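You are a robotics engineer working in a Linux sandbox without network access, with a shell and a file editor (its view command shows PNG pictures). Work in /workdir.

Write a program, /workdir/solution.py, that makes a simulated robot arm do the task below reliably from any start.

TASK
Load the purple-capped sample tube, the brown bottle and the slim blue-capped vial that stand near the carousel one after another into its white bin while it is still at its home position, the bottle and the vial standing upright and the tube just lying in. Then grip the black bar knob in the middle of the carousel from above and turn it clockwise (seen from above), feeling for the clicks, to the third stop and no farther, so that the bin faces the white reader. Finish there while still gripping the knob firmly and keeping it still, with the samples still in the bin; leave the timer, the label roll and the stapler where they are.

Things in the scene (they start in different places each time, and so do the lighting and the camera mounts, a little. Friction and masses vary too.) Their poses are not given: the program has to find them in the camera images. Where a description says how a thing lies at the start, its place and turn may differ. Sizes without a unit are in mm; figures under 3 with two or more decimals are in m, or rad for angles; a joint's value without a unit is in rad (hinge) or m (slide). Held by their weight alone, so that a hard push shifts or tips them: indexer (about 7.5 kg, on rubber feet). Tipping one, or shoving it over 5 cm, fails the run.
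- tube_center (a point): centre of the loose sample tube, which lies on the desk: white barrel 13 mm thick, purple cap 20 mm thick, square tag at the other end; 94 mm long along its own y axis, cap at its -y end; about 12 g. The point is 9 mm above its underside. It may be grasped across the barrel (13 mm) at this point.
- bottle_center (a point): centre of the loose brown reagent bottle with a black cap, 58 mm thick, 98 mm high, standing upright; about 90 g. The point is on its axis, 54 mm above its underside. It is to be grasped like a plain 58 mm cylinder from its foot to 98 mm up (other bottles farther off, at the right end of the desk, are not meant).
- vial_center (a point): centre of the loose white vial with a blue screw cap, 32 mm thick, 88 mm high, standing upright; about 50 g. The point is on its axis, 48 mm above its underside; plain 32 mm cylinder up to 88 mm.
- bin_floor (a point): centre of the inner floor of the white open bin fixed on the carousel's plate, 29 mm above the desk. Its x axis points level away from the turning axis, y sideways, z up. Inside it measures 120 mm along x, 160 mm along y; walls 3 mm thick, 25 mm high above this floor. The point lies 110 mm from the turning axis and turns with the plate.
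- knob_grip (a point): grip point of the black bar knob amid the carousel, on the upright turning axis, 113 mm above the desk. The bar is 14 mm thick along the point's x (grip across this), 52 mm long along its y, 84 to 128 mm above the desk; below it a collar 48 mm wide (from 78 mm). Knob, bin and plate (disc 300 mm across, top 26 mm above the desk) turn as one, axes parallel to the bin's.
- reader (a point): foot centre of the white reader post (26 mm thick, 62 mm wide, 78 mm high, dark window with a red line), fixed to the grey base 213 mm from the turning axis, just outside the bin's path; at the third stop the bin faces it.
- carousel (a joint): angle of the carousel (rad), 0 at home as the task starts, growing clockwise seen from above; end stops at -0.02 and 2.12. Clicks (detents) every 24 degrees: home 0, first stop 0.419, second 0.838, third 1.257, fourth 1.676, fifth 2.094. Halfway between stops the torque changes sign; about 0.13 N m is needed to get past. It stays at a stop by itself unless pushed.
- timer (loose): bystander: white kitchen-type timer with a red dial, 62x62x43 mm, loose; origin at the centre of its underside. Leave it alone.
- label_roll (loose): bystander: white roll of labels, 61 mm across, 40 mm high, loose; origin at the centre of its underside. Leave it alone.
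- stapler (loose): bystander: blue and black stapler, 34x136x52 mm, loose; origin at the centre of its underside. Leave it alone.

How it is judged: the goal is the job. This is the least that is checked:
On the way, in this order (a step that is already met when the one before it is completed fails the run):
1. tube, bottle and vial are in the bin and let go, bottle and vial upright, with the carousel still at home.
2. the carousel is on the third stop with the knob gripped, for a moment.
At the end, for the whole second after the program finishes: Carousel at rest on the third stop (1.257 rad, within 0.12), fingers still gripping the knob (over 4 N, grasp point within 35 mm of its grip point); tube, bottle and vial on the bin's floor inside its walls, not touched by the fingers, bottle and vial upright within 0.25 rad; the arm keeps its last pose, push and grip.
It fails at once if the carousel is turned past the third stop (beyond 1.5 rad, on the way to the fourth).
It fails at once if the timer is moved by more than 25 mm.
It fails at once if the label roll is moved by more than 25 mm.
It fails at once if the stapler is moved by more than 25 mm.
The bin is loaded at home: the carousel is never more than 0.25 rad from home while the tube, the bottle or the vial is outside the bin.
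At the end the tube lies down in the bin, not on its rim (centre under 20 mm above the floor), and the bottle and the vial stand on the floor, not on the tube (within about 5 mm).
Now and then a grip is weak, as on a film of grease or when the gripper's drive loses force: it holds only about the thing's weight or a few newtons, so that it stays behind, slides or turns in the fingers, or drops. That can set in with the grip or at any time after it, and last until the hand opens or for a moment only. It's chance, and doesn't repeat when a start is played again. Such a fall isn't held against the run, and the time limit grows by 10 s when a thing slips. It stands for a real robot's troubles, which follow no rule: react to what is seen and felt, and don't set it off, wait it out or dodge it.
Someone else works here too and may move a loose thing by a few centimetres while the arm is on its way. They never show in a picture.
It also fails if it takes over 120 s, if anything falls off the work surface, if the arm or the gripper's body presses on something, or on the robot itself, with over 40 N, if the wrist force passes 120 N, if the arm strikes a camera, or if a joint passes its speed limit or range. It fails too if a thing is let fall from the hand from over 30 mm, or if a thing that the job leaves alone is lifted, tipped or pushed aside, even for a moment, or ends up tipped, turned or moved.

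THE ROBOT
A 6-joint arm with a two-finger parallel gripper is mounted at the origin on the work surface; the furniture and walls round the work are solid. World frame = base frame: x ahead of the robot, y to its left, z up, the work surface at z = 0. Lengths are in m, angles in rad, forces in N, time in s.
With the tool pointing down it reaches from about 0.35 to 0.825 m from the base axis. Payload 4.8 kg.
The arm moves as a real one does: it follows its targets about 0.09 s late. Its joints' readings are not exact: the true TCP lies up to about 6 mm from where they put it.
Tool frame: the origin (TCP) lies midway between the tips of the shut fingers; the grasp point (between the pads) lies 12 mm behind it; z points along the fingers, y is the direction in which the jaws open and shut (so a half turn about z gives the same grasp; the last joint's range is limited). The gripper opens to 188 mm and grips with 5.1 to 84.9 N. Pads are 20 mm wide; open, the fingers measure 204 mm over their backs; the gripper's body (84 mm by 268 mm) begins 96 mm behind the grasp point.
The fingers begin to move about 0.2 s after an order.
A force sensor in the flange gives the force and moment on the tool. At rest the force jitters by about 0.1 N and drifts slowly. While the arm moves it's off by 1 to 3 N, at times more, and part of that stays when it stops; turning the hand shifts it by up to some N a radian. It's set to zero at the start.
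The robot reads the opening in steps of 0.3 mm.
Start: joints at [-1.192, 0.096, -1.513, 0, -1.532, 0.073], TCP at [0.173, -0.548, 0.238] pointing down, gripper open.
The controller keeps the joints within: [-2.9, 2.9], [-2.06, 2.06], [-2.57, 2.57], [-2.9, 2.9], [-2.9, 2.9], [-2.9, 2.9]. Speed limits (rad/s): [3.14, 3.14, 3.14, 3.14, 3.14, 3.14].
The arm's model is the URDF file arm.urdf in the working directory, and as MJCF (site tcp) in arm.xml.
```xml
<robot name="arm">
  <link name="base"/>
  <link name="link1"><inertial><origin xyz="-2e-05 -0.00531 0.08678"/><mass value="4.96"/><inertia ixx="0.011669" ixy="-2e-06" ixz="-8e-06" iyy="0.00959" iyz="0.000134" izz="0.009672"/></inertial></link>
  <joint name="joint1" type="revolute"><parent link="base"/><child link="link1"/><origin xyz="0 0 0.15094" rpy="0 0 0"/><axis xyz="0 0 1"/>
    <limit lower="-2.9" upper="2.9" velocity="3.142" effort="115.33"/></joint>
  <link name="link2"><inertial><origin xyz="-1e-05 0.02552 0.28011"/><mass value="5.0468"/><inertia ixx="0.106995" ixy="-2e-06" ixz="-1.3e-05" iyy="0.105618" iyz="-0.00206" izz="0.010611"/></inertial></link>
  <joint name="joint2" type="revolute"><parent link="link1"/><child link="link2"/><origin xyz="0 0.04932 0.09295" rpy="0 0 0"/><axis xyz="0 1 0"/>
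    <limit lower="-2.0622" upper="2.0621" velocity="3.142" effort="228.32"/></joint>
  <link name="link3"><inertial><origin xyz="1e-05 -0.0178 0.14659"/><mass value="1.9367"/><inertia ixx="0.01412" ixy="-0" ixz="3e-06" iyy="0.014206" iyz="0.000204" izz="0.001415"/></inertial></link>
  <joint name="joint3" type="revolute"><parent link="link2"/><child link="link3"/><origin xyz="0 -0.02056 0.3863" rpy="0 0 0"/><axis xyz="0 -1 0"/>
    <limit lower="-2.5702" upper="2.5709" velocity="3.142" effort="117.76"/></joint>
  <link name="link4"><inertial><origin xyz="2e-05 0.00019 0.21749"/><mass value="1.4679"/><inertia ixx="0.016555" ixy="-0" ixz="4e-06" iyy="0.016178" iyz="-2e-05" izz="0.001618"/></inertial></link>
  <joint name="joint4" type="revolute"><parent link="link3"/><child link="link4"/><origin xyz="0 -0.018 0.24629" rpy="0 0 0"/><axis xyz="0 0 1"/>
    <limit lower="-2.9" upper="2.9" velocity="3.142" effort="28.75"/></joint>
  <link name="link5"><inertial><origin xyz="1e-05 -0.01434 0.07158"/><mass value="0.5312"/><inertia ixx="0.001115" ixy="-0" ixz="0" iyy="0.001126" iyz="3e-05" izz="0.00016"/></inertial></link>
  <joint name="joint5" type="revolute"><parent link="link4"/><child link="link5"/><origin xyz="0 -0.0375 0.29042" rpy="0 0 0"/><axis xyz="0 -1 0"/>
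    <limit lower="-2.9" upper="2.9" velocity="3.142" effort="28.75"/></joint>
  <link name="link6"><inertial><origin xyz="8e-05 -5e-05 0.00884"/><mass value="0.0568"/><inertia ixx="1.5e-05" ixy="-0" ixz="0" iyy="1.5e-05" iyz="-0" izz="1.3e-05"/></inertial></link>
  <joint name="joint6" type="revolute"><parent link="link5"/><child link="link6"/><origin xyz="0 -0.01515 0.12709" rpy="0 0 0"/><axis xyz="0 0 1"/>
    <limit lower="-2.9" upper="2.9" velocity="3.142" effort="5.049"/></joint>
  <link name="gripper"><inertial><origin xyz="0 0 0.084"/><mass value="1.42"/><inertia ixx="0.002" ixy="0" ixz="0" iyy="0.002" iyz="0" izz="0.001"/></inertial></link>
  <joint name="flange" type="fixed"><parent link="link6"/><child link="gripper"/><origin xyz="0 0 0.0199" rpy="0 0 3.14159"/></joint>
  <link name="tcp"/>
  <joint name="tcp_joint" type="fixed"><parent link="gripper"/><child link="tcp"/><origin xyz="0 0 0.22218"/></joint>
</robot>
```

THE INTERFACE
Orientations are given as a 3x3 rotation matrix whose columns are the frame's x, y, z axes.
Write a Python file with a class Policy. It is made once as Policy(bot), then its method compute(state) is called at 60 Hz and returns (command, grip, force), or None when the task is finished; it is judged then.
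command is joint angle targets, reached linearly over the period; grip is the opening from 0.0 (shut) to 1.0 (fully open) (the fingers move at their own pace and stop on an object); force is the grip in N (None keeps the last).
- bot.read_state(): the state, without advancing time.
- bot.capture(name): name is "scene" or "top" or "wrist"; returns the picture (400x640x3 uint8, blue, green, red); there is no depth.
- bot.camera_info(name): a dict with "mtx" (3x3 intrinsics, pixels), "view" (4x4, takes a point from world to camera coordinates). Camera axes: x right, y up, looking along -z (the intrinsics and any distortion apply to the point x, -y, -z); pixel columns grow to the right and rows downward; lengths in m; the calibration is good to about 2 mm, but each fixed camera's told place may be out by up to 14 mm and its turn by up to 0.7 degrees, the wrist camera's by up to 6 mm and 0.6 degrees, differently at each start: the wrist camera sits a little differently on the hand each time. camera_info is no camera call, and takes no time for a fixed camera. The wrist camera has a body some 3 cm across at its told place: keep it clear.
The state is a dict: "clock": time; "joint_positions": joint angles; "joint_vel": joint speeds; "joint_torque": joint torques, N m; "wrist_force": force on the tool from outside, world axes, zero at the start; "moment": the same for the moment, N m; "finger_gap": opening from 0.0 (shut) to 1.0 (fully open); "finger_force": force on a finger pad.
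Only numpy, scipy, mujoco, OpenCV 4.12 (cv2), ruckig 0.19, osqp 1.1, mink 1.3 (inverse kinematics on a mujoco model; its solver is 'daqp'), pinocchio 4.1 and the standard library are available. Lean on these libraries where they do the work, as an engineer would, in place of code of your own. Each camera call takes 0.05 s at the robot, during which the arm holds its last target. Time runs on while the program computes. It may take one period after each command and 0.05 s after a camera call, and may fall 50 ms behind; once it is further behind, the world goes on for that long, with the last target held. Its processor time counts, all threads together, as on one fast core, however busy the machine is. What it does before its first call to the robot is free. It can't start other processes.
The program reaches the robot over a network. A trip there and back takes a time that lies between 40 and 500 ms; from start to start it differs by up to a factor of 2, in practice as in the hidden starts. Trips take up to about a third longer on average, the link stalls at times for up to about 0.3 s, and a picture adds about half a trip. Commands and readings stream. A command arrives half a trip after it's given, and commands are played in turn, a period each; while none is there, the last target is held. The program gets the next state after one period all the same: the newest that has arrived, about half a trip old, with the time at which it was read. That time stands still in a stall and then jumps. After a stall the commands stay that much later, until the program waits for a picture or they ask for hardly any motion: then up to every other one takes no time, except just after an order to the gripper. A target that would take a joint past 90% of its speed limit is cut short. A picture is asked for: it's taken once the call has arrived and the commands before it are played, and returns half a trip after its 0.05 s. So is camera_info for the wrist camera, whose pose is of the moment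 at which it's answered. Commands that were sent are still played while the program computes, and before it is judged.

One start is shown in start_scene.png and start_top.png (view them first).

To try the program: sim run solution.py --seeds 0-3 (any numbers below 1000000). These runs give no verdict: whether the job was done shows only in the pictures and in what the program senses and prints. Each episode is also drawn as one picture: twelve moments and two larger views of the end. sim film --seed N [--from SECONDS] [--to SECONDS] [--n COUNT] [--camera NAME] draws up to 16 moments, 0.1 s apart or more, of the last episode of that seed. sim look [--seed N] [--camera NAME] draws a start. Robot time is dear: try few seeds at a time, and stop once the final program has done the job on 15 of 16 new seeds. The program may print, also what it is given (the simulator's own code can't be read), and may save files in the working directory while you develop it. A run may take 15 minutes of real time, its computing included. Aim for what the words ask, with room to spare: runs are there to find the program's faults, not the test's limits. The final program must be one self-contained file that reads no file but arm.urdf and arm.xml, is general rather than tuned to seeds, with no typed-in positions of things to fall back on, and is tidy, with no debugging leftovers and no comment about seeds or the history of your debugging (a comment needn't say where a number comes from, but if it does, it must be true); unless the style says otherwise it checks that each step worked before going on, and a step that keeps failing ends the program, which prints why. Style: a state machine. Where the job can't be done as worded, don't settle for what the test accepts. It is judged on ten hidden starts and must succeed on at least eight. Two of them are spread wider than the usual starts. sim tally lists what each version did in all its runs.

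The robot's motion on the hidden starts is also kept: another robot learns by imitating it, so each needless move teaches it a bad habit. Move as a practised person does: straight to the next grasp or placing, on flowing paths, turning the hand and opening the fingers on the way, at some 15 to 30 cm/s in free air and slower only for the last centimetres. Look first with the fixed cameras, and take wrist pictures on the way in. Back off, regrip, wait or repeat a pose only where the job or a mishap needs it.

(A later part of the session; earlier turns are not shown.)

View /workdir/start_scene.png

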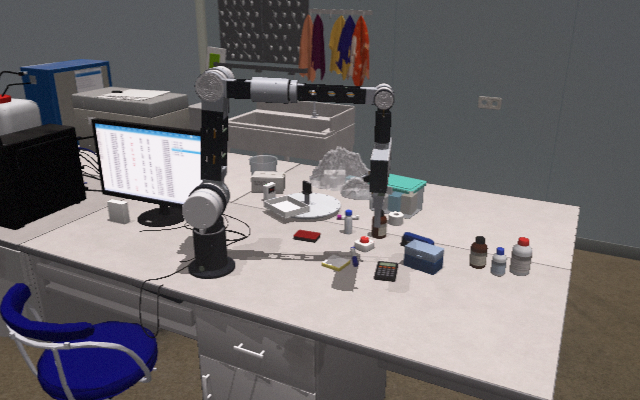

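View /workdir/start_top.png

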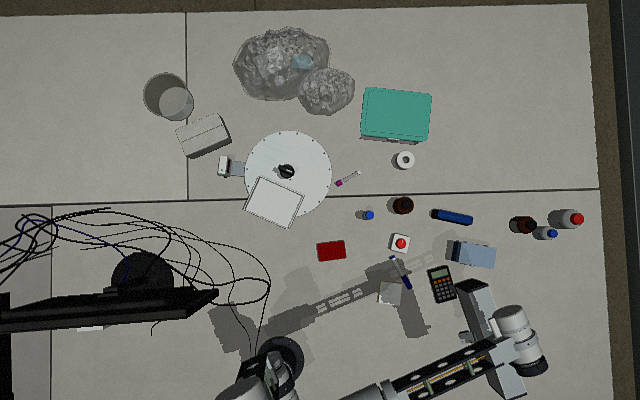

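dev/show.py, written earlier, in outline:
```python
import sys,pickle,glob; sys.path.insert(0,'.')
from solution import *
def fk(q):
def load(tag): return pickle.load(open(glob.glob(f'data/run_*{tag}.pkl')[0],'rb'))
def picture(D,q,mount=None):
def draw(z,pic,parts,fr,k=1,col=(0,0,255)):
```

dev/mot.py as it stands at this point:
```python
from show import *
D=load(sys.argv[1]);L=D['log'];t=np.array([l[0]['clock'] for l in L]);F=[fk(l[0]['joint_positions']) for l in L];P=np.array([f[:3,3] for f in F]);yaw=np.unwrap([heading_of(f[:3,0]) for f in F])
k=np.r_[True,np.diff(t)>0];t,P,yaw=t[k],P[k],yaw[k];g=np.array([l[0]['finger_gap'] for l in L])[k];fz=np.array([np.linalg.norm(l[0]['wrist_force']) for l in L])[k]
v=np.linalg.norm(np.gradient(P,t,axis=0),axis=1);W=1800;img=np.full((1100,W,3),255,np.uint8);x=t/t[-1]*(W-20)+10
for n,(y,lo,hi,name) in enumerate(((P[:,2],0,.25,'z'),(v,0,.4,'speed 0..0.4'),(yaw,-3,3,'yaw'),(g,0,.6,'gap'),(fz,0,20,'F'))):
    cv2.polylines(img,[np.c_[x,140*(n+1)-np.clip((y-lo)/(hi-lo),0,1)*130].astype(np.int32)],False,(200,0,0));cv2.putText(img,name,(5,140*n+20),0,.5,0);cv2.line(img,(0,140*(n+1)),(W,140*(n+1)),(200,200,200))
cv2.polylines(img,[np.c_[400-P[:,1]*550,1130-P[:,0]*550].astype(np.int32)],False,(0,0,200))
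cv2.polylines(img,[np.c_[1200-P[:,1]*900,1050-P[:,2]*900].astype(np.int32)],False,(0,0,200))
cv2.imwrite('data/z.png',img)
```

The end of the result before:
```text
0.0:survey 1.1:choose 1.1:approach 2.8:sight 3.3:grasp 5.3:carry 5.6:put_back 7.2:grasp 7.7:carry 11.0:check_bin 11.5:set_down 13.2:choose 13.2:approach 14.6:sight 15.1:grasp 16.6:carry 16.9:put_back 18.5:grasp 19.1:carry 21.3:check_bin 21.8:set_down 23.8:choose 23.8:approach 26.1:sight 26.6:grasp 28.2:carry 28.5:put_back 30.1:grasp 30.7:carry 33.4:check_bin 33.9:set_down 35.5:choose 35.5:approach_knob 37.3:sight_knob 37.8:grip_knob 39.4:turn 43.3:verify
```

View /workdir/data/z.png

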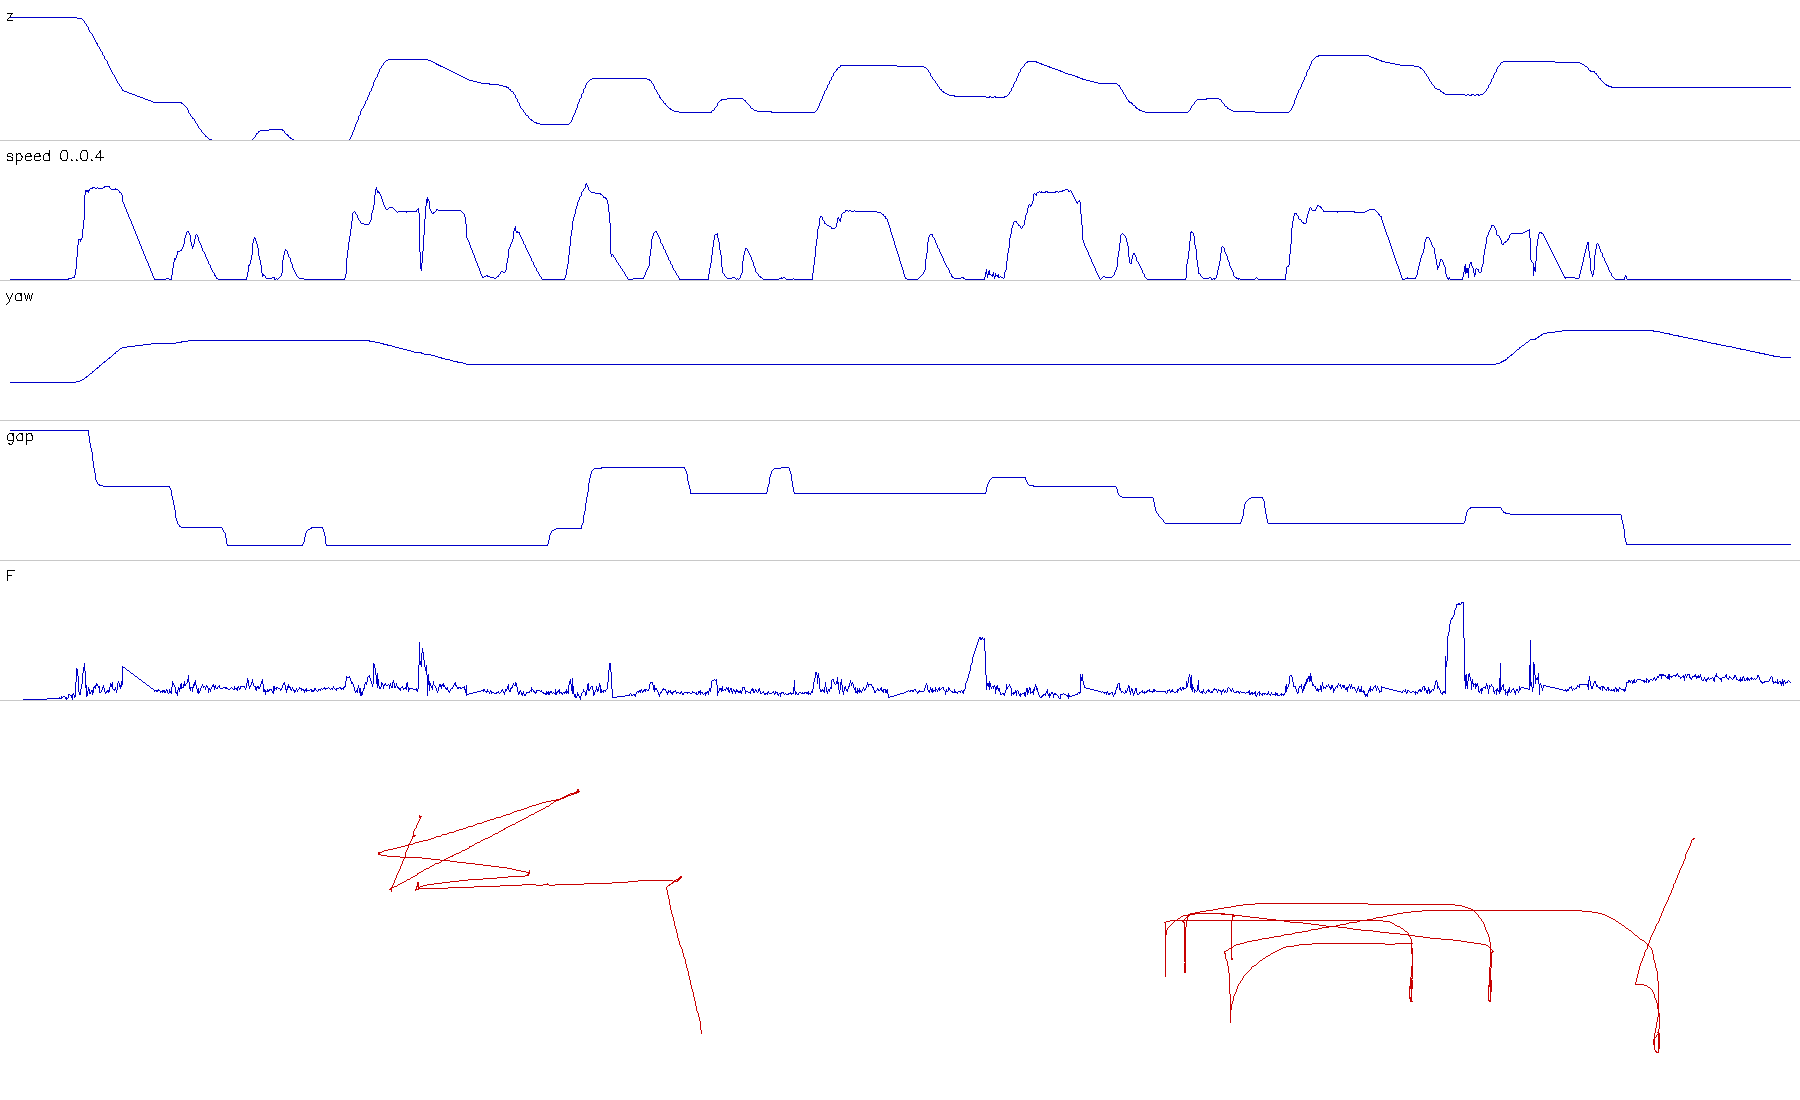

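```bash
cd /workdir && md5sum solution.py && sim run solution.py --seeds 100-103 2>&1 | tail -60
```

```text
256dee5ed132edaa925994b5e3244dba  solution.py
seed 100: ran (39.47 s, 1.01 s of it while the program computed)
  peaks (forces smoothed over 0.04 s; joint_speed as a share of its limit): {'wrist_N': 21.89, 'joint_speed': 0.57}
  printed:
    [ 11.5 s] the tube is set down in the bin
    [ 19.8 s] the bottle is set down in the bin
    [ 29.1 s] the vial is set down in the bin
    [ 37.2 s] felt 3 clicks
    [ 37.8 s] done: the carousel is seen to be at 1.26 rad
seed 101: ran (37.71 s, 1.2 s of it while the program computed)
  peaks (forces smoothed over 0.04 s; joint_speed as a share of its limit): {'wrist_N': 9.02, 'joint_speed': 0.54}
  printed:
    [ 10.4 s] the tube is set down in the bin
    [ 19.0 s] the bottle is set down in the bin
    [ 27.9 s] the vial is set down in the bin
    [ 35.7 s] felt 3 clicks
    [ 36.2 s] done: the carousel is seen to be at 1.26 rad
seed 102: ran (39.31 s, 1.3 s of it while the program computed)
  peaks (forces smoothed over 0.04 s; joint_speed as a share of its limit): {'wrist_N': 10.52, 'joint_speed': 0.56}; upsets: ['tube was moved 26 mm at 3.3 s']
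  printed:
    [ 11.2 s] the tube is set down in the bin
    [ 21.1 s] the bottle is set down in the bin
    [ 29.5 s] the vial is set down in the bin
    [ 37.2 s] felt 3 clicks
    [ 37.7 s] done: the carousel is seen to be at 1.26 rad
seed 103: ran (41.1 s, 1.33 s of it while the program computed)
  peaks (forces smoothed over 0.04 s; joint_speed as a share of its limit): {'wrist_N': 12.27, 'joint_speed': 0.55}; upsets: ['tube was moved 18 mm at 2.9 s']
  printed:
    [ 11.0 s] the tube is set down in the bin
    [ 20.4 s] the bottle is set down in the bin
    [ 30.8 s] the vial is set down in the bin
    [ 38.8 s] felt 3 clicks
    [ 39.5 s] done: the carousel is seen to be at 1.26 rad
seed 100 drawn, picture: /workdir/pics/film_24_100.png
seed 101 drawn, picture: /workdir/pics/film_24_101.png
seed 102 drawn, picture: /workdir/pics/film_24_102.png
seed 103 drawn, picture: /workdir/pics/film_24_103.png
4 run
```

```bash
cd /workdir && cat > dev/ends.py <<'E'
import sys,glob,cv2,numpy as np,os
o=[]
for s in sys.argv[1:]:
    f=max(glob.glob(f'pics/film_*_{s}.png'),key=os.path.getmtime);im=cv2.imread(f);z=im[675:].copy();cv2.putText(z,s,(520,30),0,.9,(0,255,255),2);o.append(z)
cv2.imwrite('data/z.png',np.vstack(o))
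E
python dev/ends.py 100 101 102 103
```

View /workdir/data/z.png

View /workdir/pics/film_24_100.png

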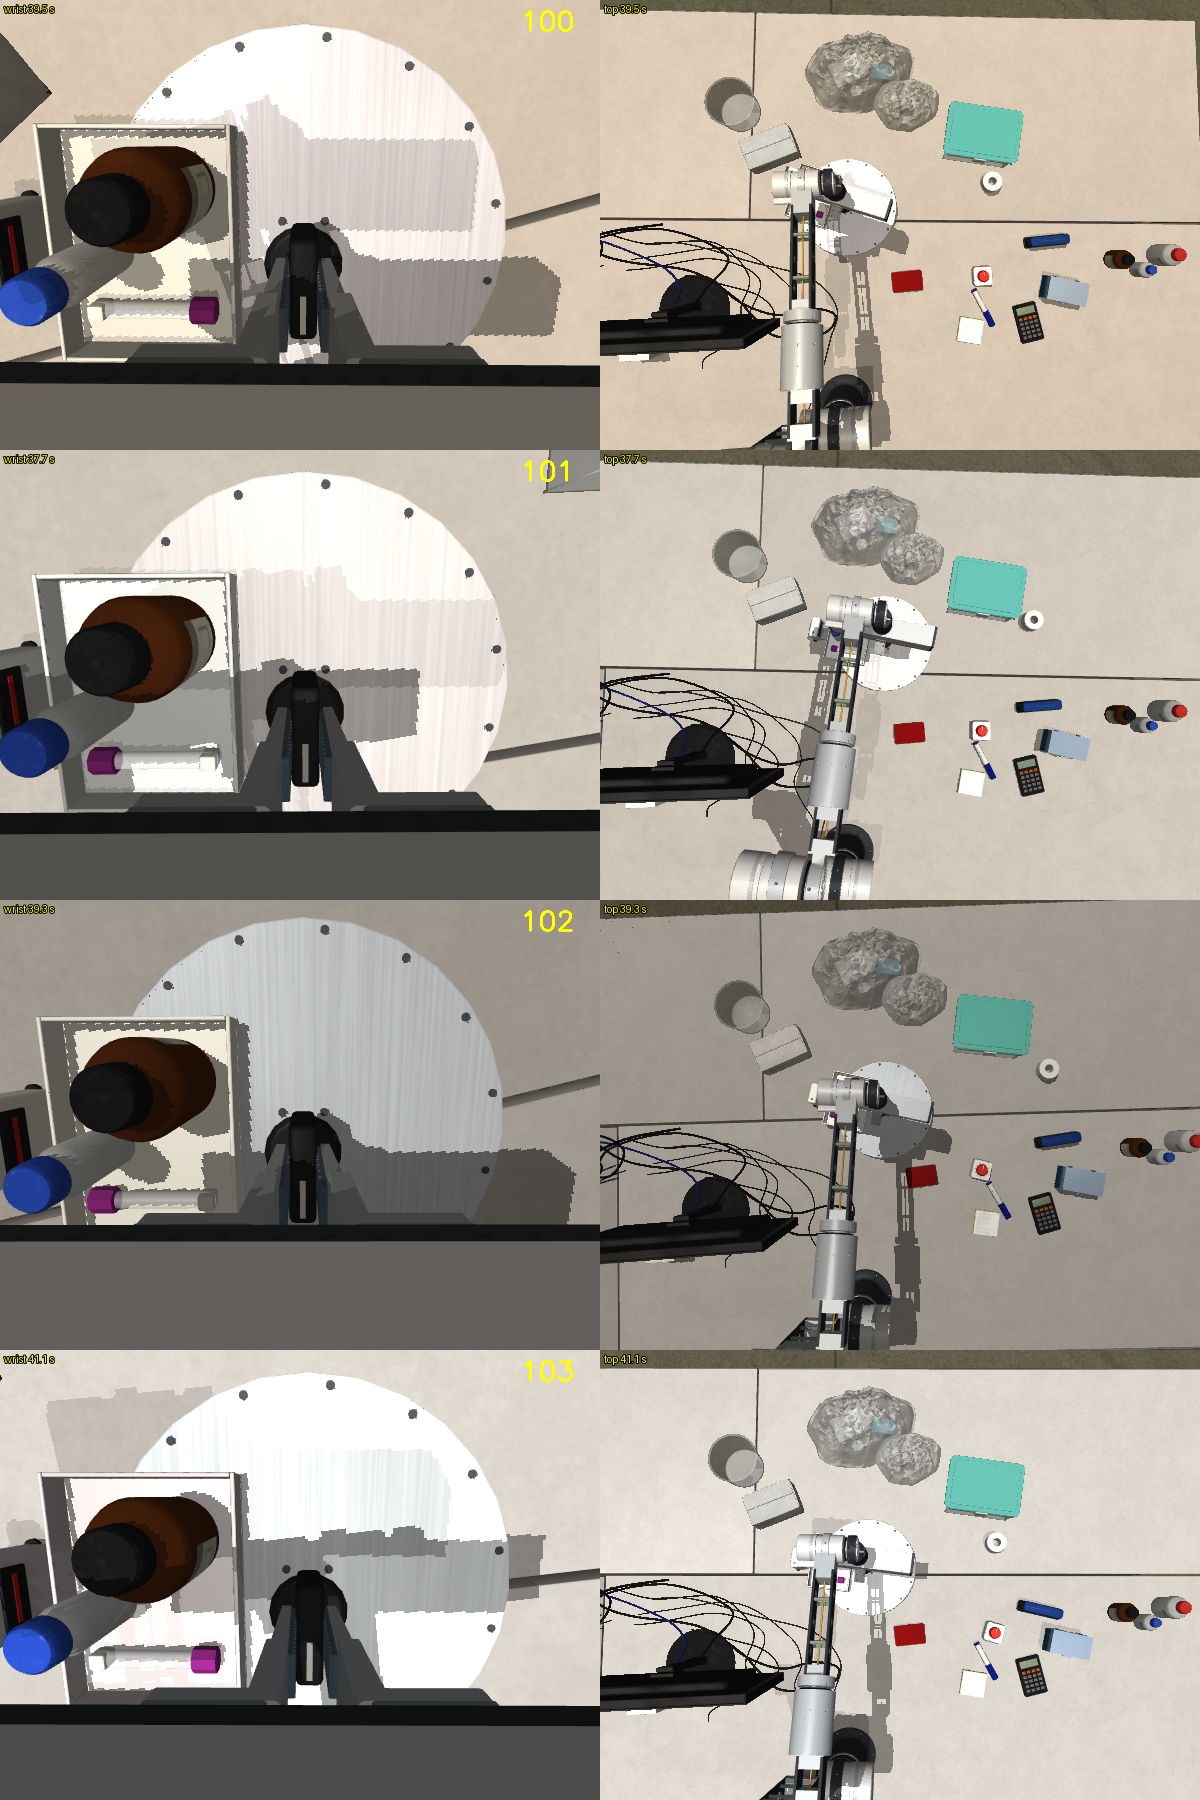

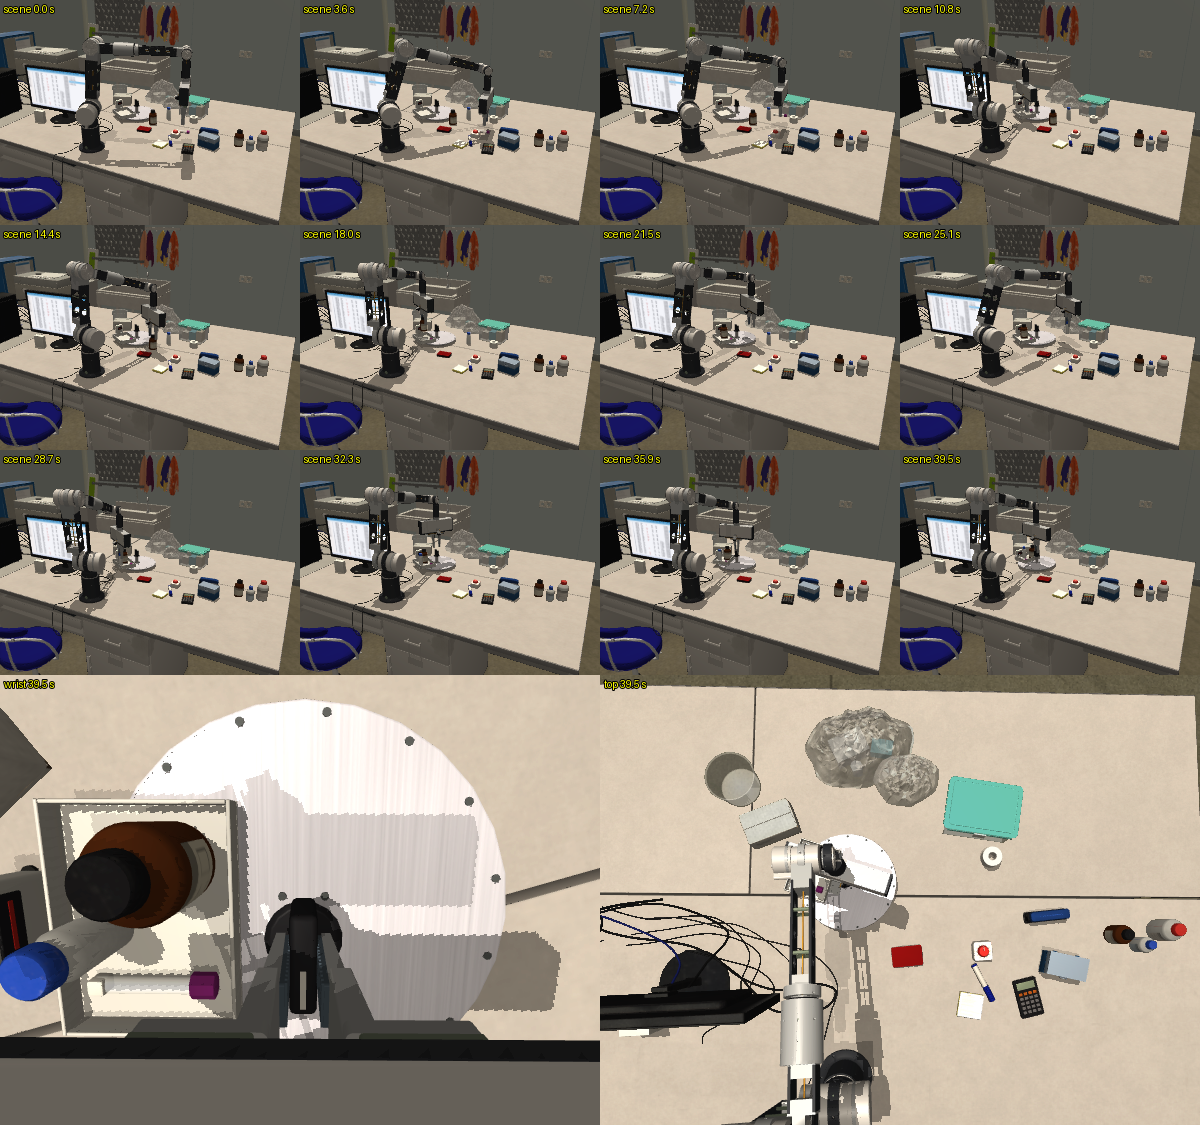

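```bash
cd /workdir && sim run solution.py --seeds 104-109 2>&1 | grep -v drawn | tail -80; python dev/ends.py 104 105 106 107 108 109; python - <<'E'
import cv2,numpy as np
z=cv2.imread('/workdir/data/z.png');h=len(z)//2;cv2.imwrite('/workdir/data/z.png',cv2.resize(np.hstack([z[:h],z[h:]]),None,fx=.8,fy=.8,interpolation=cv2.INTER_AREA))
E
```

View /workdir/data/z.png

```text
seed 104: ran (10.07 s, 0.69 s of it while the program computed)
  peaks (forces smoothed over 0.04 s; joint_speed as a share of its limit): {'wrist_N': 6.08, 'joint_speed': 0.26}
  printed:
    [  4.5 s] there is no room to grasp the tube; trying again
    [  5.8 s] there is no room to grasp the tube; trying again
    [  6.8 s] there is no room to grasp the tube; trying again
    [  7.6 s] there is no room to grasp the tube; trying again
    [  8.7 s] giving up: there is no room to grasp the tube, 5 times
seed 105: ran (37.58 s, 0.96 s of it while the program computed)
  peaks (forces smoothed over 0.04 s; joint_speed as a share of its limit): {'wrist_N': 9.77, 'joint_speed': 0.54}; upsets: ['tube was moved 29 mm at 2.3 s']
  printed:
    [ 10.4 s] the tube is set down in the bin
    [ 19.4 s] the bottle is set down in the bin
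    [ 28.0 s] the vial is set down in the bin
    [ 35.6 s] felt 3 clicks
    [ 36.1 s] done: the carousel is seen to be at 1.26 rad
seed 106: ran (46.14 s, 0.74 s of it while the program computed)
  peaks (forces smoothed over 0.04 s; joint_speed as a share of its limit): {'wrist_N': 11.86, 'joint_speed': 0.58}
  printed:
    [  9.0 s] the grip on the tube went weak; trying again
    [ 14.8 s] the tube is set down in the bin
    [ 25.7 s] the bottle is set down in the bin
    [ 36.0 s] the vial is set down in the bin
    [ 44.0 s] felt 3 clicks
    [ 44.6 s] done: the carousel is seen to be at 1.26 rad
seed 107: ran (39.08 s, 0.84 s of it while the program computed)
  peaks (forces smoothed over 0.04 s; joint_speed as a share of its limit): {'wrist_N': 9.86, 'joint_speed': 0.55}
  printed:
    [ 10.3 s] the tube is set down in the bin
    [ 18.8 s] the bottle is set down in the bin
    [ 29.0 s] the vial is set down in the bin
    [ 36.9 s] felt 3 clicks
    [ 37.4 s] done: the carousel is seen to be at 1.26 rad
seed 108: ran (45.18 s, 1.3 s of it while the program computed)
  peaks (forces smoothed over 0.04 s; joint_speed as a share of its limit): {'wrist_N': 33.66, 'joint_speed': 0.56}; upsets: ['tube was moved 27 mm at 2.7 s']
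  printed:
    [ 10.0 s] the tube is set down in the bin
    [ 19.1 s] the bottle is set down in the bin
    [ 30.0 s] the vial is set down in the bin
    [ 39.1 s] a click was not felt; trying again
    [ 43.0 s] felt 0 clicks
    [ 43.5 s] done: the carousel is seen to be at 1.26 rad
seed 109: ran (39.86 s, 1.24 s of it while the program computed)
  peaks (forces smoothed over 0.04 s; joint_speed as a share of its limit): {'wrist_N': 9.19, 'joint_speed': 0.58}
  printed:
    [ 11.7 s] the tube is set down in the bin
    [ 20.2 s] the bottle is set down in the bin
    [ 29.9 s] the vial is set down in the bin
    [ 37.7 s] felt 3 clicks
    [ 38.2 s] done: the carousel is seen to be at 1.26 rad
6 run
```

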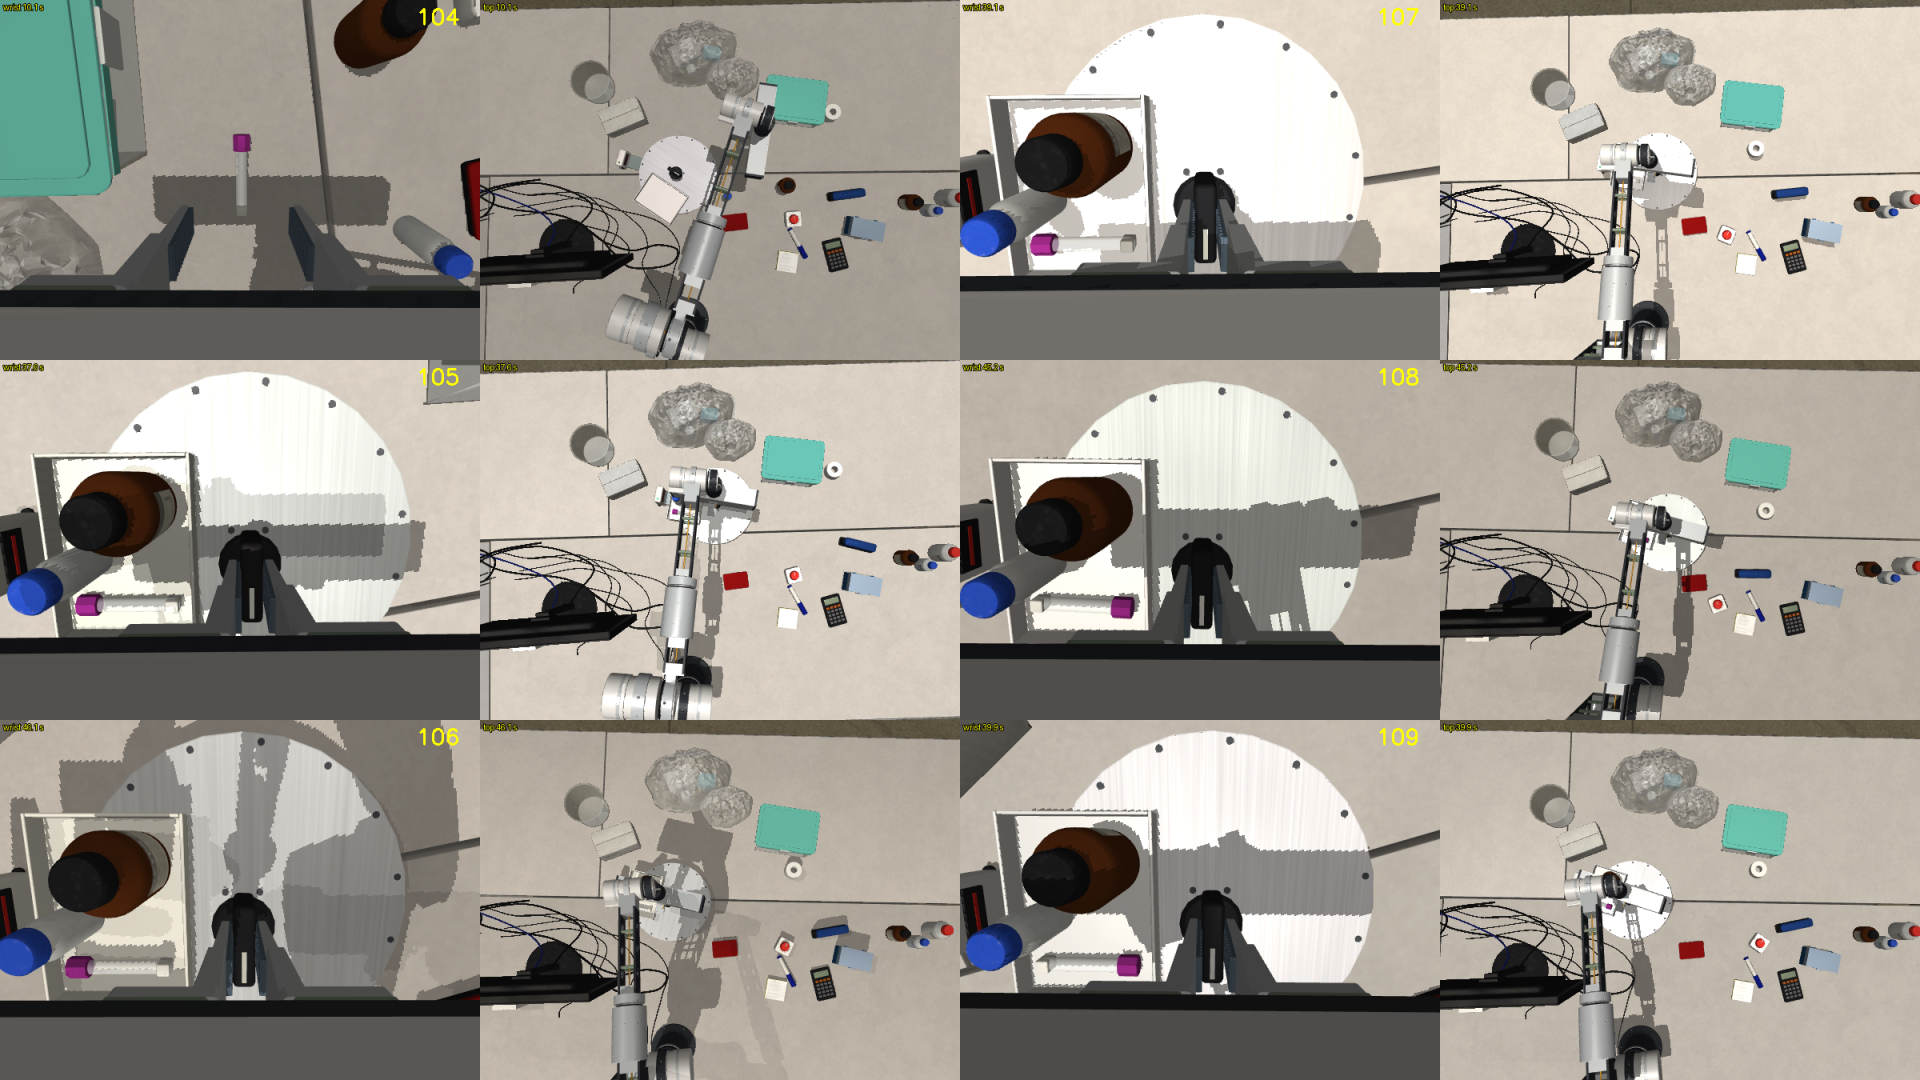

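```bash
cd /workdir && sim run dev/wrap.py --seeds 104,108 2>&1 | grep -v drawn | tail -30; cat dev/touch.py; sed -n '/^def best_plan/,/^def plan_placing/p' solution.py
```

```text
seed 104: ran (10.08 s, 0.64 s of it while the program computed)
  peaks (forces smoothed over 0.04 s; joint_speed as a share of its limit): {'wrist_N': 5.98, 'joint_speed': 0.26}
  printed:
    [  4.4 s] there is no room to grasp the tube; trying again
    [  5.8 s] there is no room to grasp the tube; trying again
    [  6.7 s] there is no room to grasp the tube; trying again
    [  7.6 s] there is no room to grasp the tube; trying again
    [  8.7 s] giving up: there is no room to grasp the tube, 5 times
    saved 1799225234144
seed 108: ran (40.86 s, 1.43 s of it while the program computed)
  peaks (forces smoothed over 0.04 s; joint_speed as a share of its limit): {'wrist_N': 29.9, 'joint_speed': 0.56}; upsets: ['tube was moved 27 mm at 3.0 s']
  printed:
    [ 10.4 s] the tube is set down in the bin
    [ 19.6 s] the bottle is set down in the bin
    [ 30.4 s] the vial is set down in the bin
    [ 38.5 s] felt 3 clicks
    [ 39.1 s] done: the carousel is seen to be at 1.27 rad
    saved 1799225290235
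2 run
from show import *
for tag in sys.argv[1:]:
    D=load(tag);ev=D['ev']+[(len(D['log']),0,'end',None)];s=''
    for e,n in zip(ev,ev[1:]):
        if e[2] in('grasp','set_down'):
            L=D['log'][e[0]:n[0]+18];z=np.array([fk(l[0]['joint_positions'])[2,3] for l in L])*1e3;f=np.array([l[0]['wrist_force'][2] for l in L]);f-=f[:4].mean();c=min(l[2][2] for l in L[:-18])*1e3
            k=np.argmax(f>3.5) if f.max()>3.5 else None
            s+=' | %s %s cmd %.1f touch %s F%.0f'%(e[3][0],e[2][0],c,'-' if k is None else '%.1f'%z[k],f.max())
    print(tag,s)
def best_plan(options, clearance_of, feasible):
    """The cheapest feasible of the (cost, pose) options with good clearance, else the clearest."""
    tight = []
    for _, pose in sorted(options, key=lambda option: option[0]):
        plan = Plan(pose, clearance_of(pose))
        if plan.clearance < GOOD_CLEARANCE:
            tight.append(plan)
        elif feasible(pose):
            return plan
    tight.sort(key=lambda plan: -round(plan.clearance / (2 * MM)))
    return next((plan for plan in tight[:40] if feasible(plan.pose)), Plan(None, -np.inf))


def wrist_allows(position, yaw, turn=0.0):
    """Whether the last joint can take this yaw here and then `turn` further clockwise."""
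    return -2.6 < heading_of(position) - yaw < 2.6 - turn


def nearby_yaws(yaw, step, current):
    """The yaws `yaw` + k * `step` within a good half turn of `current`."""
    nearest = current + wrap(yaw - current, step)
    count = int(np.pi / step + 0.5)
    return nearest + step * np.arange(-count, count + 1)


def grasp_options(scene, sample, current_yaw):
    """(cost, pose) of the ways to take hold of a sample."""
    if sample.upright:
        position = sample.centre + (STANDING_TIP_HEIGHT - TIP_DEPTH - sample.length / 2) * UP
        for yaw in nearby_yaws(current_yaw, np.radians(15), current_yaw):
            yield abs(yaw - current_yaw), np.array([*position, yaw, 0, 0])
        return
    underside = sample.centre[2] - sample.radius
    for yaw in nearby_yaws(heading_of(sample.axis), np.pi, current_yaw):
        turning = abs(yaw - current_yaw) + abs(wrap(yaw - scene.bin_heading - np.pi))
        if sample.stands:
            # It has fallen over: lean the hand over its cap, so that it can be stood up again.
            towards_cap = np.sign(direction(yaw) @ sample.axis)
            for lean, along in product(np.radians([45, 35, 55, 25]), np.array([10, 20, 0]) * MM):
                pose = np.array([*(sample.centre + sample.axis * along), yaw, towards_cap * lean, 0])
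                pose[:3] += hand_frame(pose)[:3, 2] * PAD_DEPTH
                tips = underside + LYING_TIP_HEIGHT + 10 * MM * np.sin(lean)
                pose[2] = max(pose[2], tips - TIP_DEPTH * np.cos(lean))
                yield 0.2 * turning + 3 * abs(lean - np.pi / 4) + 20 * abs(along - 10 * MM), pose
        else:
            # Rolling the hand about the tube lifts one end of the wide gripper body over a neighbour.
            for roll, along in product(np.radians([0, -6, 6, -11, 11, -16, 16]), np.array([0, -10, 10, -20]) * MM):
                pose = np.array([*(sample.centre + sample.axis * along), yaw, 0, roll])
                tips = underside + LYING_TIP_HEIGHT + 11 * MM * abs(np.sin(roll))
                pose[:3] += hand_frame(pose)[:3, 2] * (sample.centre[2] - tips + TIP_DEPTH)
                yield 0.2 * turning + 8 * abs(roll) + 40 * abs(along), pose


def plan_grasp(scene, arm, sample, ignore=()):
    obstacles = scene.obstacles(without=[sample, *ignore], above=scene.support(sample.centre) + 5 * MM)
    points = hand_points(sample.opening)
    options = [(cost, pose) for cost, pose in grasp_options(scene, sample, arm.pose[3])
               if wrist_allows(pose, pose[3]) and scene.allows_lean(pose)]

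    def feasible(pose):
        if not arm.can_reach(pose):
            return False
        if sample.upright == sample.stands:
            return True
        held = np.linalg.inv(hand_frame(pose)) @ sample.frame
        return plan_placing(scene, arm.imagined_at(pose), sample, held).clearance >= MIN_CLEARANCE

    return best_plan(options, lambda pose: obstacles.clearance(transform(hand_frame(pose), points)), feasible)


def plan_placing(scene, arm, sample, held):
```

```bash
cd /workdir && python dev/touch.py 0235 9742 0196 7107 3985 3659; python - <<'E'
import sys; sys.path.insert(0,'dev')
from show import *
D=load('0235');f=np.array([np.linalg.norm(l[0]['wrist_force']) for l in D['log']]);i=np.argmax(f);t=D['log'][i][0]['clock'];trace(D,t-1.2,t+.6,5)
D=load('4144');p=pickle.load(open(sorted(glob.glob('data/probe*'))[1],'rb'))
class Bot:
    def read_state(s): return p['st']
P=Policy(Bot());sc=P.scene;sc.survey(picture(D,D['pics'][0]));print(sc.storage_box*1e3,[s.centre*1e3 for s in sc.samples],sc.samples[0].axis)
print([q['after']['fr']['tube'][:3,3]*1e3 for q in D['pics'][2:-1]])
t=sc.samples[0]
for ex in(False,True):
  for ign in([],sc.samples):
    ob=sc.obstacles(without=[t,*ign],above=.005,exact=ex);print(ex,len(ign),[(round(np.degrees(po[5])),round(ob.clearance(transform(hand_frame(po),hand_points(.028)))*1e3)) for c,po in list(grasp_options(sc,t,-1))[28:56:4]])
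E
python dev/show.py 4144 >/dev/null
```

View /workdir/data/z.png

```text
0235  | t g cmd -3.0 touch 5.7 F30 | t s cmd 36.9 touch - F2 | b g cmd 53.5 touch - F2 | b s cmd 83.0 touch 86.9 F15 | v g cmd 53.5 touch - F2 | v s cmd 82.8 touch 86.1 F13
9742  | t g cmd -3.0 touch - F2 | t g cmd -3.0 touch - F0 | t s cmd 30.1 touch - F2 | b g cmd 53.5 touch - F2 | b g cmd 53.5 touch - F0 | b s cmd 80.9 touch 83.3 F10 | v g cmd 53.5 touch - F2 | v g cmd 53.5 touch - F1 | v s cmd 83.6 touch 87.6 F15
0196  | t g cmd 0.4 touch - F2 | t s cmd 31.9 touch 86.4 F10 | b g cmd 53.5 touch - F2 | b s cmd 79.9 touch 83.0 F11 | v g cmd 53.5 touch - F1 | v s cmd 79.6 touch 82.7 F14
7107  | t g cmd -0.7 touch - F2 | t s cmd 32.3 touch - F2 | b g cmd 53.5 touch - F3 | b s cmd 79.7 touch 82.5 F13 | v g cmd 53.5 touch - F2 | v s cmd 82.1 touch 84.9 F12
3985  | t g cmd -3.0 touch - F2 | t s cmd 30.2 touch - F2 | b g cmd 53.5 touch - F2 | b s cmd 82.2 touch 84.7 F10 | v g cmd 53.5 touch - F2 | v g cmd 53.5 touch - F2 | v g cmd 53.5 touch - F2 | v s cmd 80.9 touch 83.2 F10
3659  | t g cmd 0.4 touch - F1 | t s cmd 33.2 touch 35.0 F9 | b g cmd 53.5 touch - F3 | b s cmd 81.4 touch 84.6 F13 | v g cmd 53.5 touch - F2 | v g cmd 53.5 touch - F1 | v s cmd 81.7 touch 84.5 F12
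4.39 grasp [ 444.6 -325.8   72. ] [ 452.1 -319.2   72.6] F [-0.7 -0.4 -0.2] M [0.6 0.8 0.5] g 28.0 64.0 0.0
4.44 grasp [ 440.9 -328.9   68.3] [ 452.1 -319.2   72.6] F [-0.8 -0.2 -0.1] M [-0.2  0.8  0. ] g 28.0 64.0 0.0
4.52 grasp [ 437.8 -331.5   59.4] [ 451.9 -319.2   72.5] F [-0.6  0.1  0.4] M [ 3.6 -2.9  0. ] g 28.0 64.0 0.0
4.59 grasp [ 436.1 -333.    47.3] [ 450.8 -320.1   72.1] F [-0.3  0.2 -0.2] M [ 2.2 -3.   0.9] g 28.0 60.2 0.0
4.65 grasp [ 435.7 -333.3   35.1] [ 449.  -321.4   71.4] F [-0.1 -0.3  0.4] M [ 2.9 -1.8  0.2] g 28.0 49.1 0.0
4.73 grasp [ 435.7 -333.4   24.4] [ 445.5 -324.1   69.9] F [-0.2  0.1  0.4] M [ 1.1 -0.5  0.2] g 28.0 32.9 0.0
4.88 grasp [ 435.7 -333.4   15.5] [ 439.6 -329.6   64.6] F [-1.3 -0.2 -0.2] M [-0.7  2.6 -0.2] g 28.0 28.2 0.0
4.96 grasp [ 435.7 -333.4    8.4] [ 437.8 -332.8   58.8] F [-1.1 -1.1  0.7] M [-5.4  1.8 -0.2] g 28.0 28.2 0.0
5.07 grasp [ 435.7 -333.4    3. ] [ 434.9 -334.1   46.8] F [-1.3 -0.5  1.2] M [-0.4  3.   0.1] g 28.0 27.9 0.0
5.12 grasp [ 435.7 -333.4   -0.7] [ 434.2 -334.4   38. ] F [-1.  -0.8 -0.3] M [-1.   2.3 -0.7] g 28.0 27.9 0.0
5.21 grasp [ 435.7 -333.4   -2.6] [ 434.  -334.6   26.6] F [-1.1  0.1 -0.2] M [-0.2  1.1 -0. ] g 28.0 27.9 0.0
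5.33 grasp [ 435.7 -333.4   -3. ] [ 434.1 -334.6   13.9] F [-0.9 -0.6 -0.2] M [ 0.1 -0.  -0.4] g 28.0 27.9 0.0
5.38 grasp [ 435.7 -333.4   -3. ] [ 434.2 -334.7    8.9] F [-1.  -0.6  0.2] M [-2.   2.  -0.4] g 0.0 27.9 0.0
5.47 grasp [ 435.7 -333.4   -3. ] [ 434.3 -334.8    5.6] F [-2.5  0.9 16. ] M [26.9 53.6  1. ] g 0.0 27.9 7.0
5.57 grasp [ 435.7 -333.4   -1.6] [ 435.4 -334.8    4.6] F [-4.6  4.3 29.3] M [ 80.  128.1 -11.6] g 0.0 27.9 14.4
5.62 grasp [ 435.7 -333.4    2.3] [ 437.2 -334.7    4.2] F [-1.4  3.6 29. ] M [60.3 64.9 -9.4] g 0.0 27.9 14.1
5.71 grasp [ 435.7 -333.4    6. ] [ 438.4 -335.1    4. ] F [-1.6  3.3 29.6] M [53.7 60.7 -5.9] g 0.0 27.9 14.5
5.79 grasp [ 435.7 -333.4    7.2] [ 438.5 -335.1    4. ] F [-1.7  3.2 29.3] M [46.8 65.  -5.6] g 0.0 27.9 14.2
5.90 grasp [ 435.7 -333.4    7.2] [ 437.  -337.6    4. ] F [-2.6 -2.6 23.2] M [-76.7  93.5  -1.2] g 0.0 21.2 11.1
5.97 carry [ 435.7 -333.4    7.7] [ 436.  -340.7    4.1] F [ 0.7  1.4 24.2] M [17.6 -5.4 -0.2] g 0.0 12.4 25.2
6.05 carry [ 435.7 -333.4   11.3] [ 436.7 -340.2    4.3] F [-1.8 -2.6 16.5] M [-97.2  69.4  -1.3] g 0.0 12.7 17.8
6.14 carry [ 435.7 -333.4   20.5] [ 435.5 -340.     5.1] F [-0.3 -1.9 10.1] M [-47.5  -2.7  -2.4] g 0.0 12.4 16.4
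[[ 720.1 -273.2  130. ]
 [ 878.2 -293.7  130. ]
 [ 849.  -509.6  130. ]
 [ 691.8 -488.   130. ]] [array([ 634. , -248.9,    9. ]), array([ 487.9, -370.3,   49. ]), array([ 450.6, -153.6,   44. ])] [-0.2 -1.   0. ]
[array([ 648.6, -256. ,    9. ]), array([ 647.5, -255.3,    9. ]), array([ 647.1, -255.5,    9. ]), array([ 648.3, -255.6,    9. ])]
False 0 [(0, -22), (-6, -20), (6, -14), (-11, -22), (11, -6), (-16, -22), (16, 2)]
False 3 [(0, -22), (-6, -20), (6, -14), (-11, -22), (11, -6), (-16, -22), (16, 2)]
True 0 [(0, -2), (-6, 0), (6, -3), (-11, -2), (11, -1), (-16, -2), (16, 7)]
True 3 [(0, -2), (-6, 0), (6, -3), (-11, -2), (11, -1), (-16, -2), (16, 7)]
```

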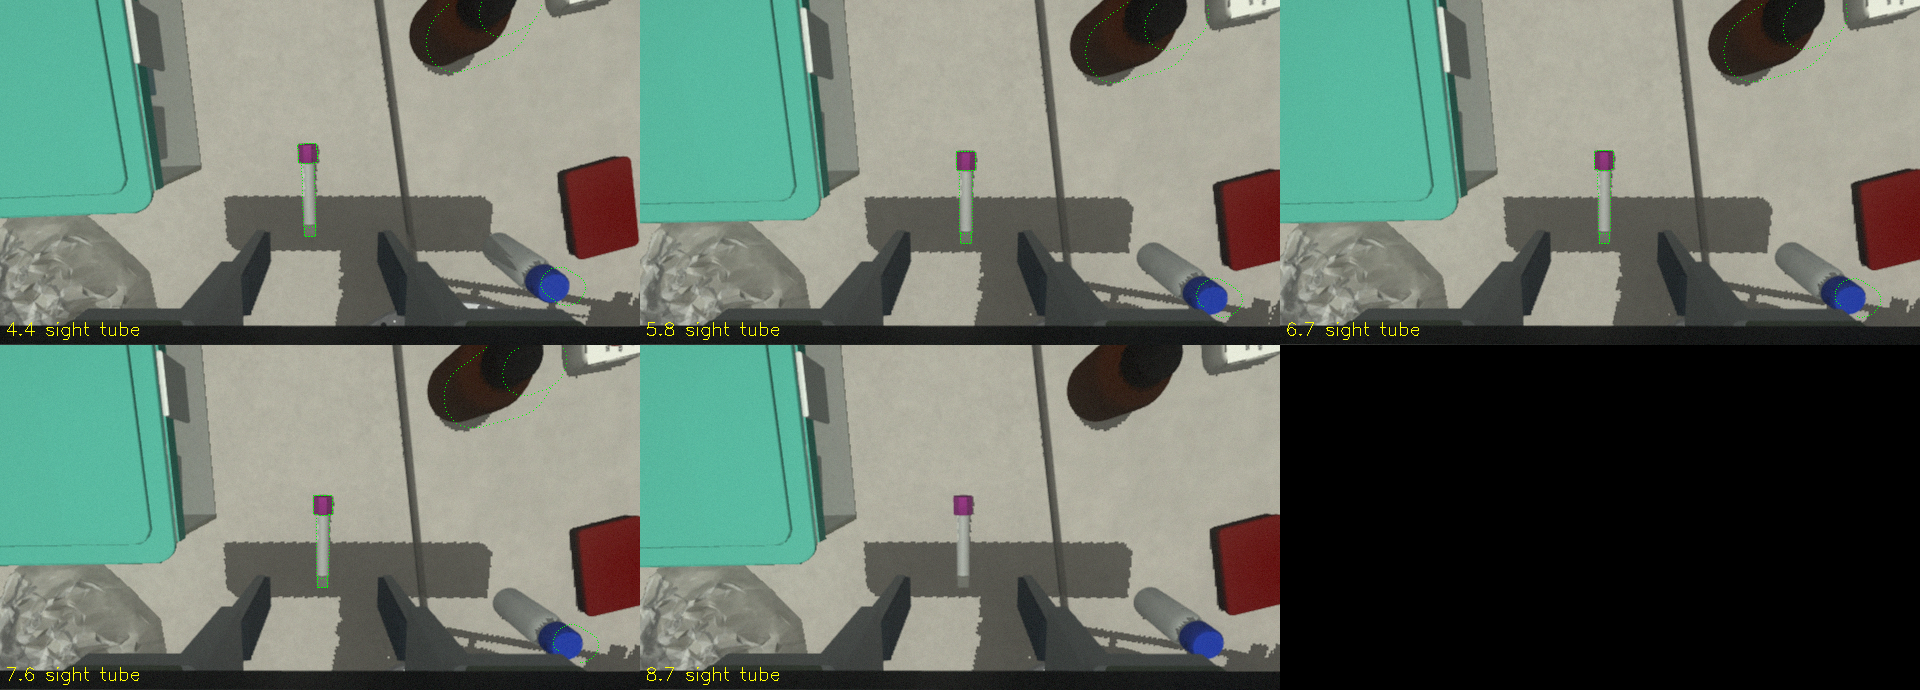

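```bash
cd /workdir && python dev/show.py 0235 | head -4; python - <<'E'
import cv2
z=cv2.imread('/workdir/data/z.png');cv2.imwrite('/workdir/data/za.png',cv2.resize(z[:345,:1280],None,fx=1.5,fy=1.5))
E
sim film --seed 108 --from 4.6 --to 6.4 --n 9 --camera wrist
```

View /workdir/data/za.png

```text
0.0:survey 1.7:choose 1.7:approach 3.5:sight 4.1:grasp 5.9:carry 8.2:check_bin 8.8:set_down 10.4:choose 10.4:approach 12.3:sight 12.9:grasp 14.5:carry 17.2:check_bin 17.8:set_down 19.6:choose 19.6:approach 22.3:sight 22.8:grasp 24.4:carry 27.6:check_bin 28.2:set_down 30.4:choose 30.4:approach_knob 32.2:sight_knob 32.8:grip_knob 34.5:turn 38.5:verify
4.1 sight desk 0.0 [557.9 -83.9] 148.4  t [ 435.7 -333.4    9. ] 0.75 b [ 612.4 -362.7   49. ] 0.00 v [ 493.  -511.6   44. ] 0.28
8.8 check_bin desk 0.0 [558.2 -82.4] 149.0  t [439.  -66.2 116.4] 0.37 b [ 612.4 -362.7   49. ] 0.00 v [ 493.  -511.6   44. ] 0.00
12.9 sight desk 0.0 [558.2 -82.4] 149.0  t [438.7 -67.8  38. ] 0.00 b [ 614.8 -361.3   49. ] 0.83 v [ 493.  -511.6   44. ] 0.17
picture: /workdir/pics/part_0_108.png
```

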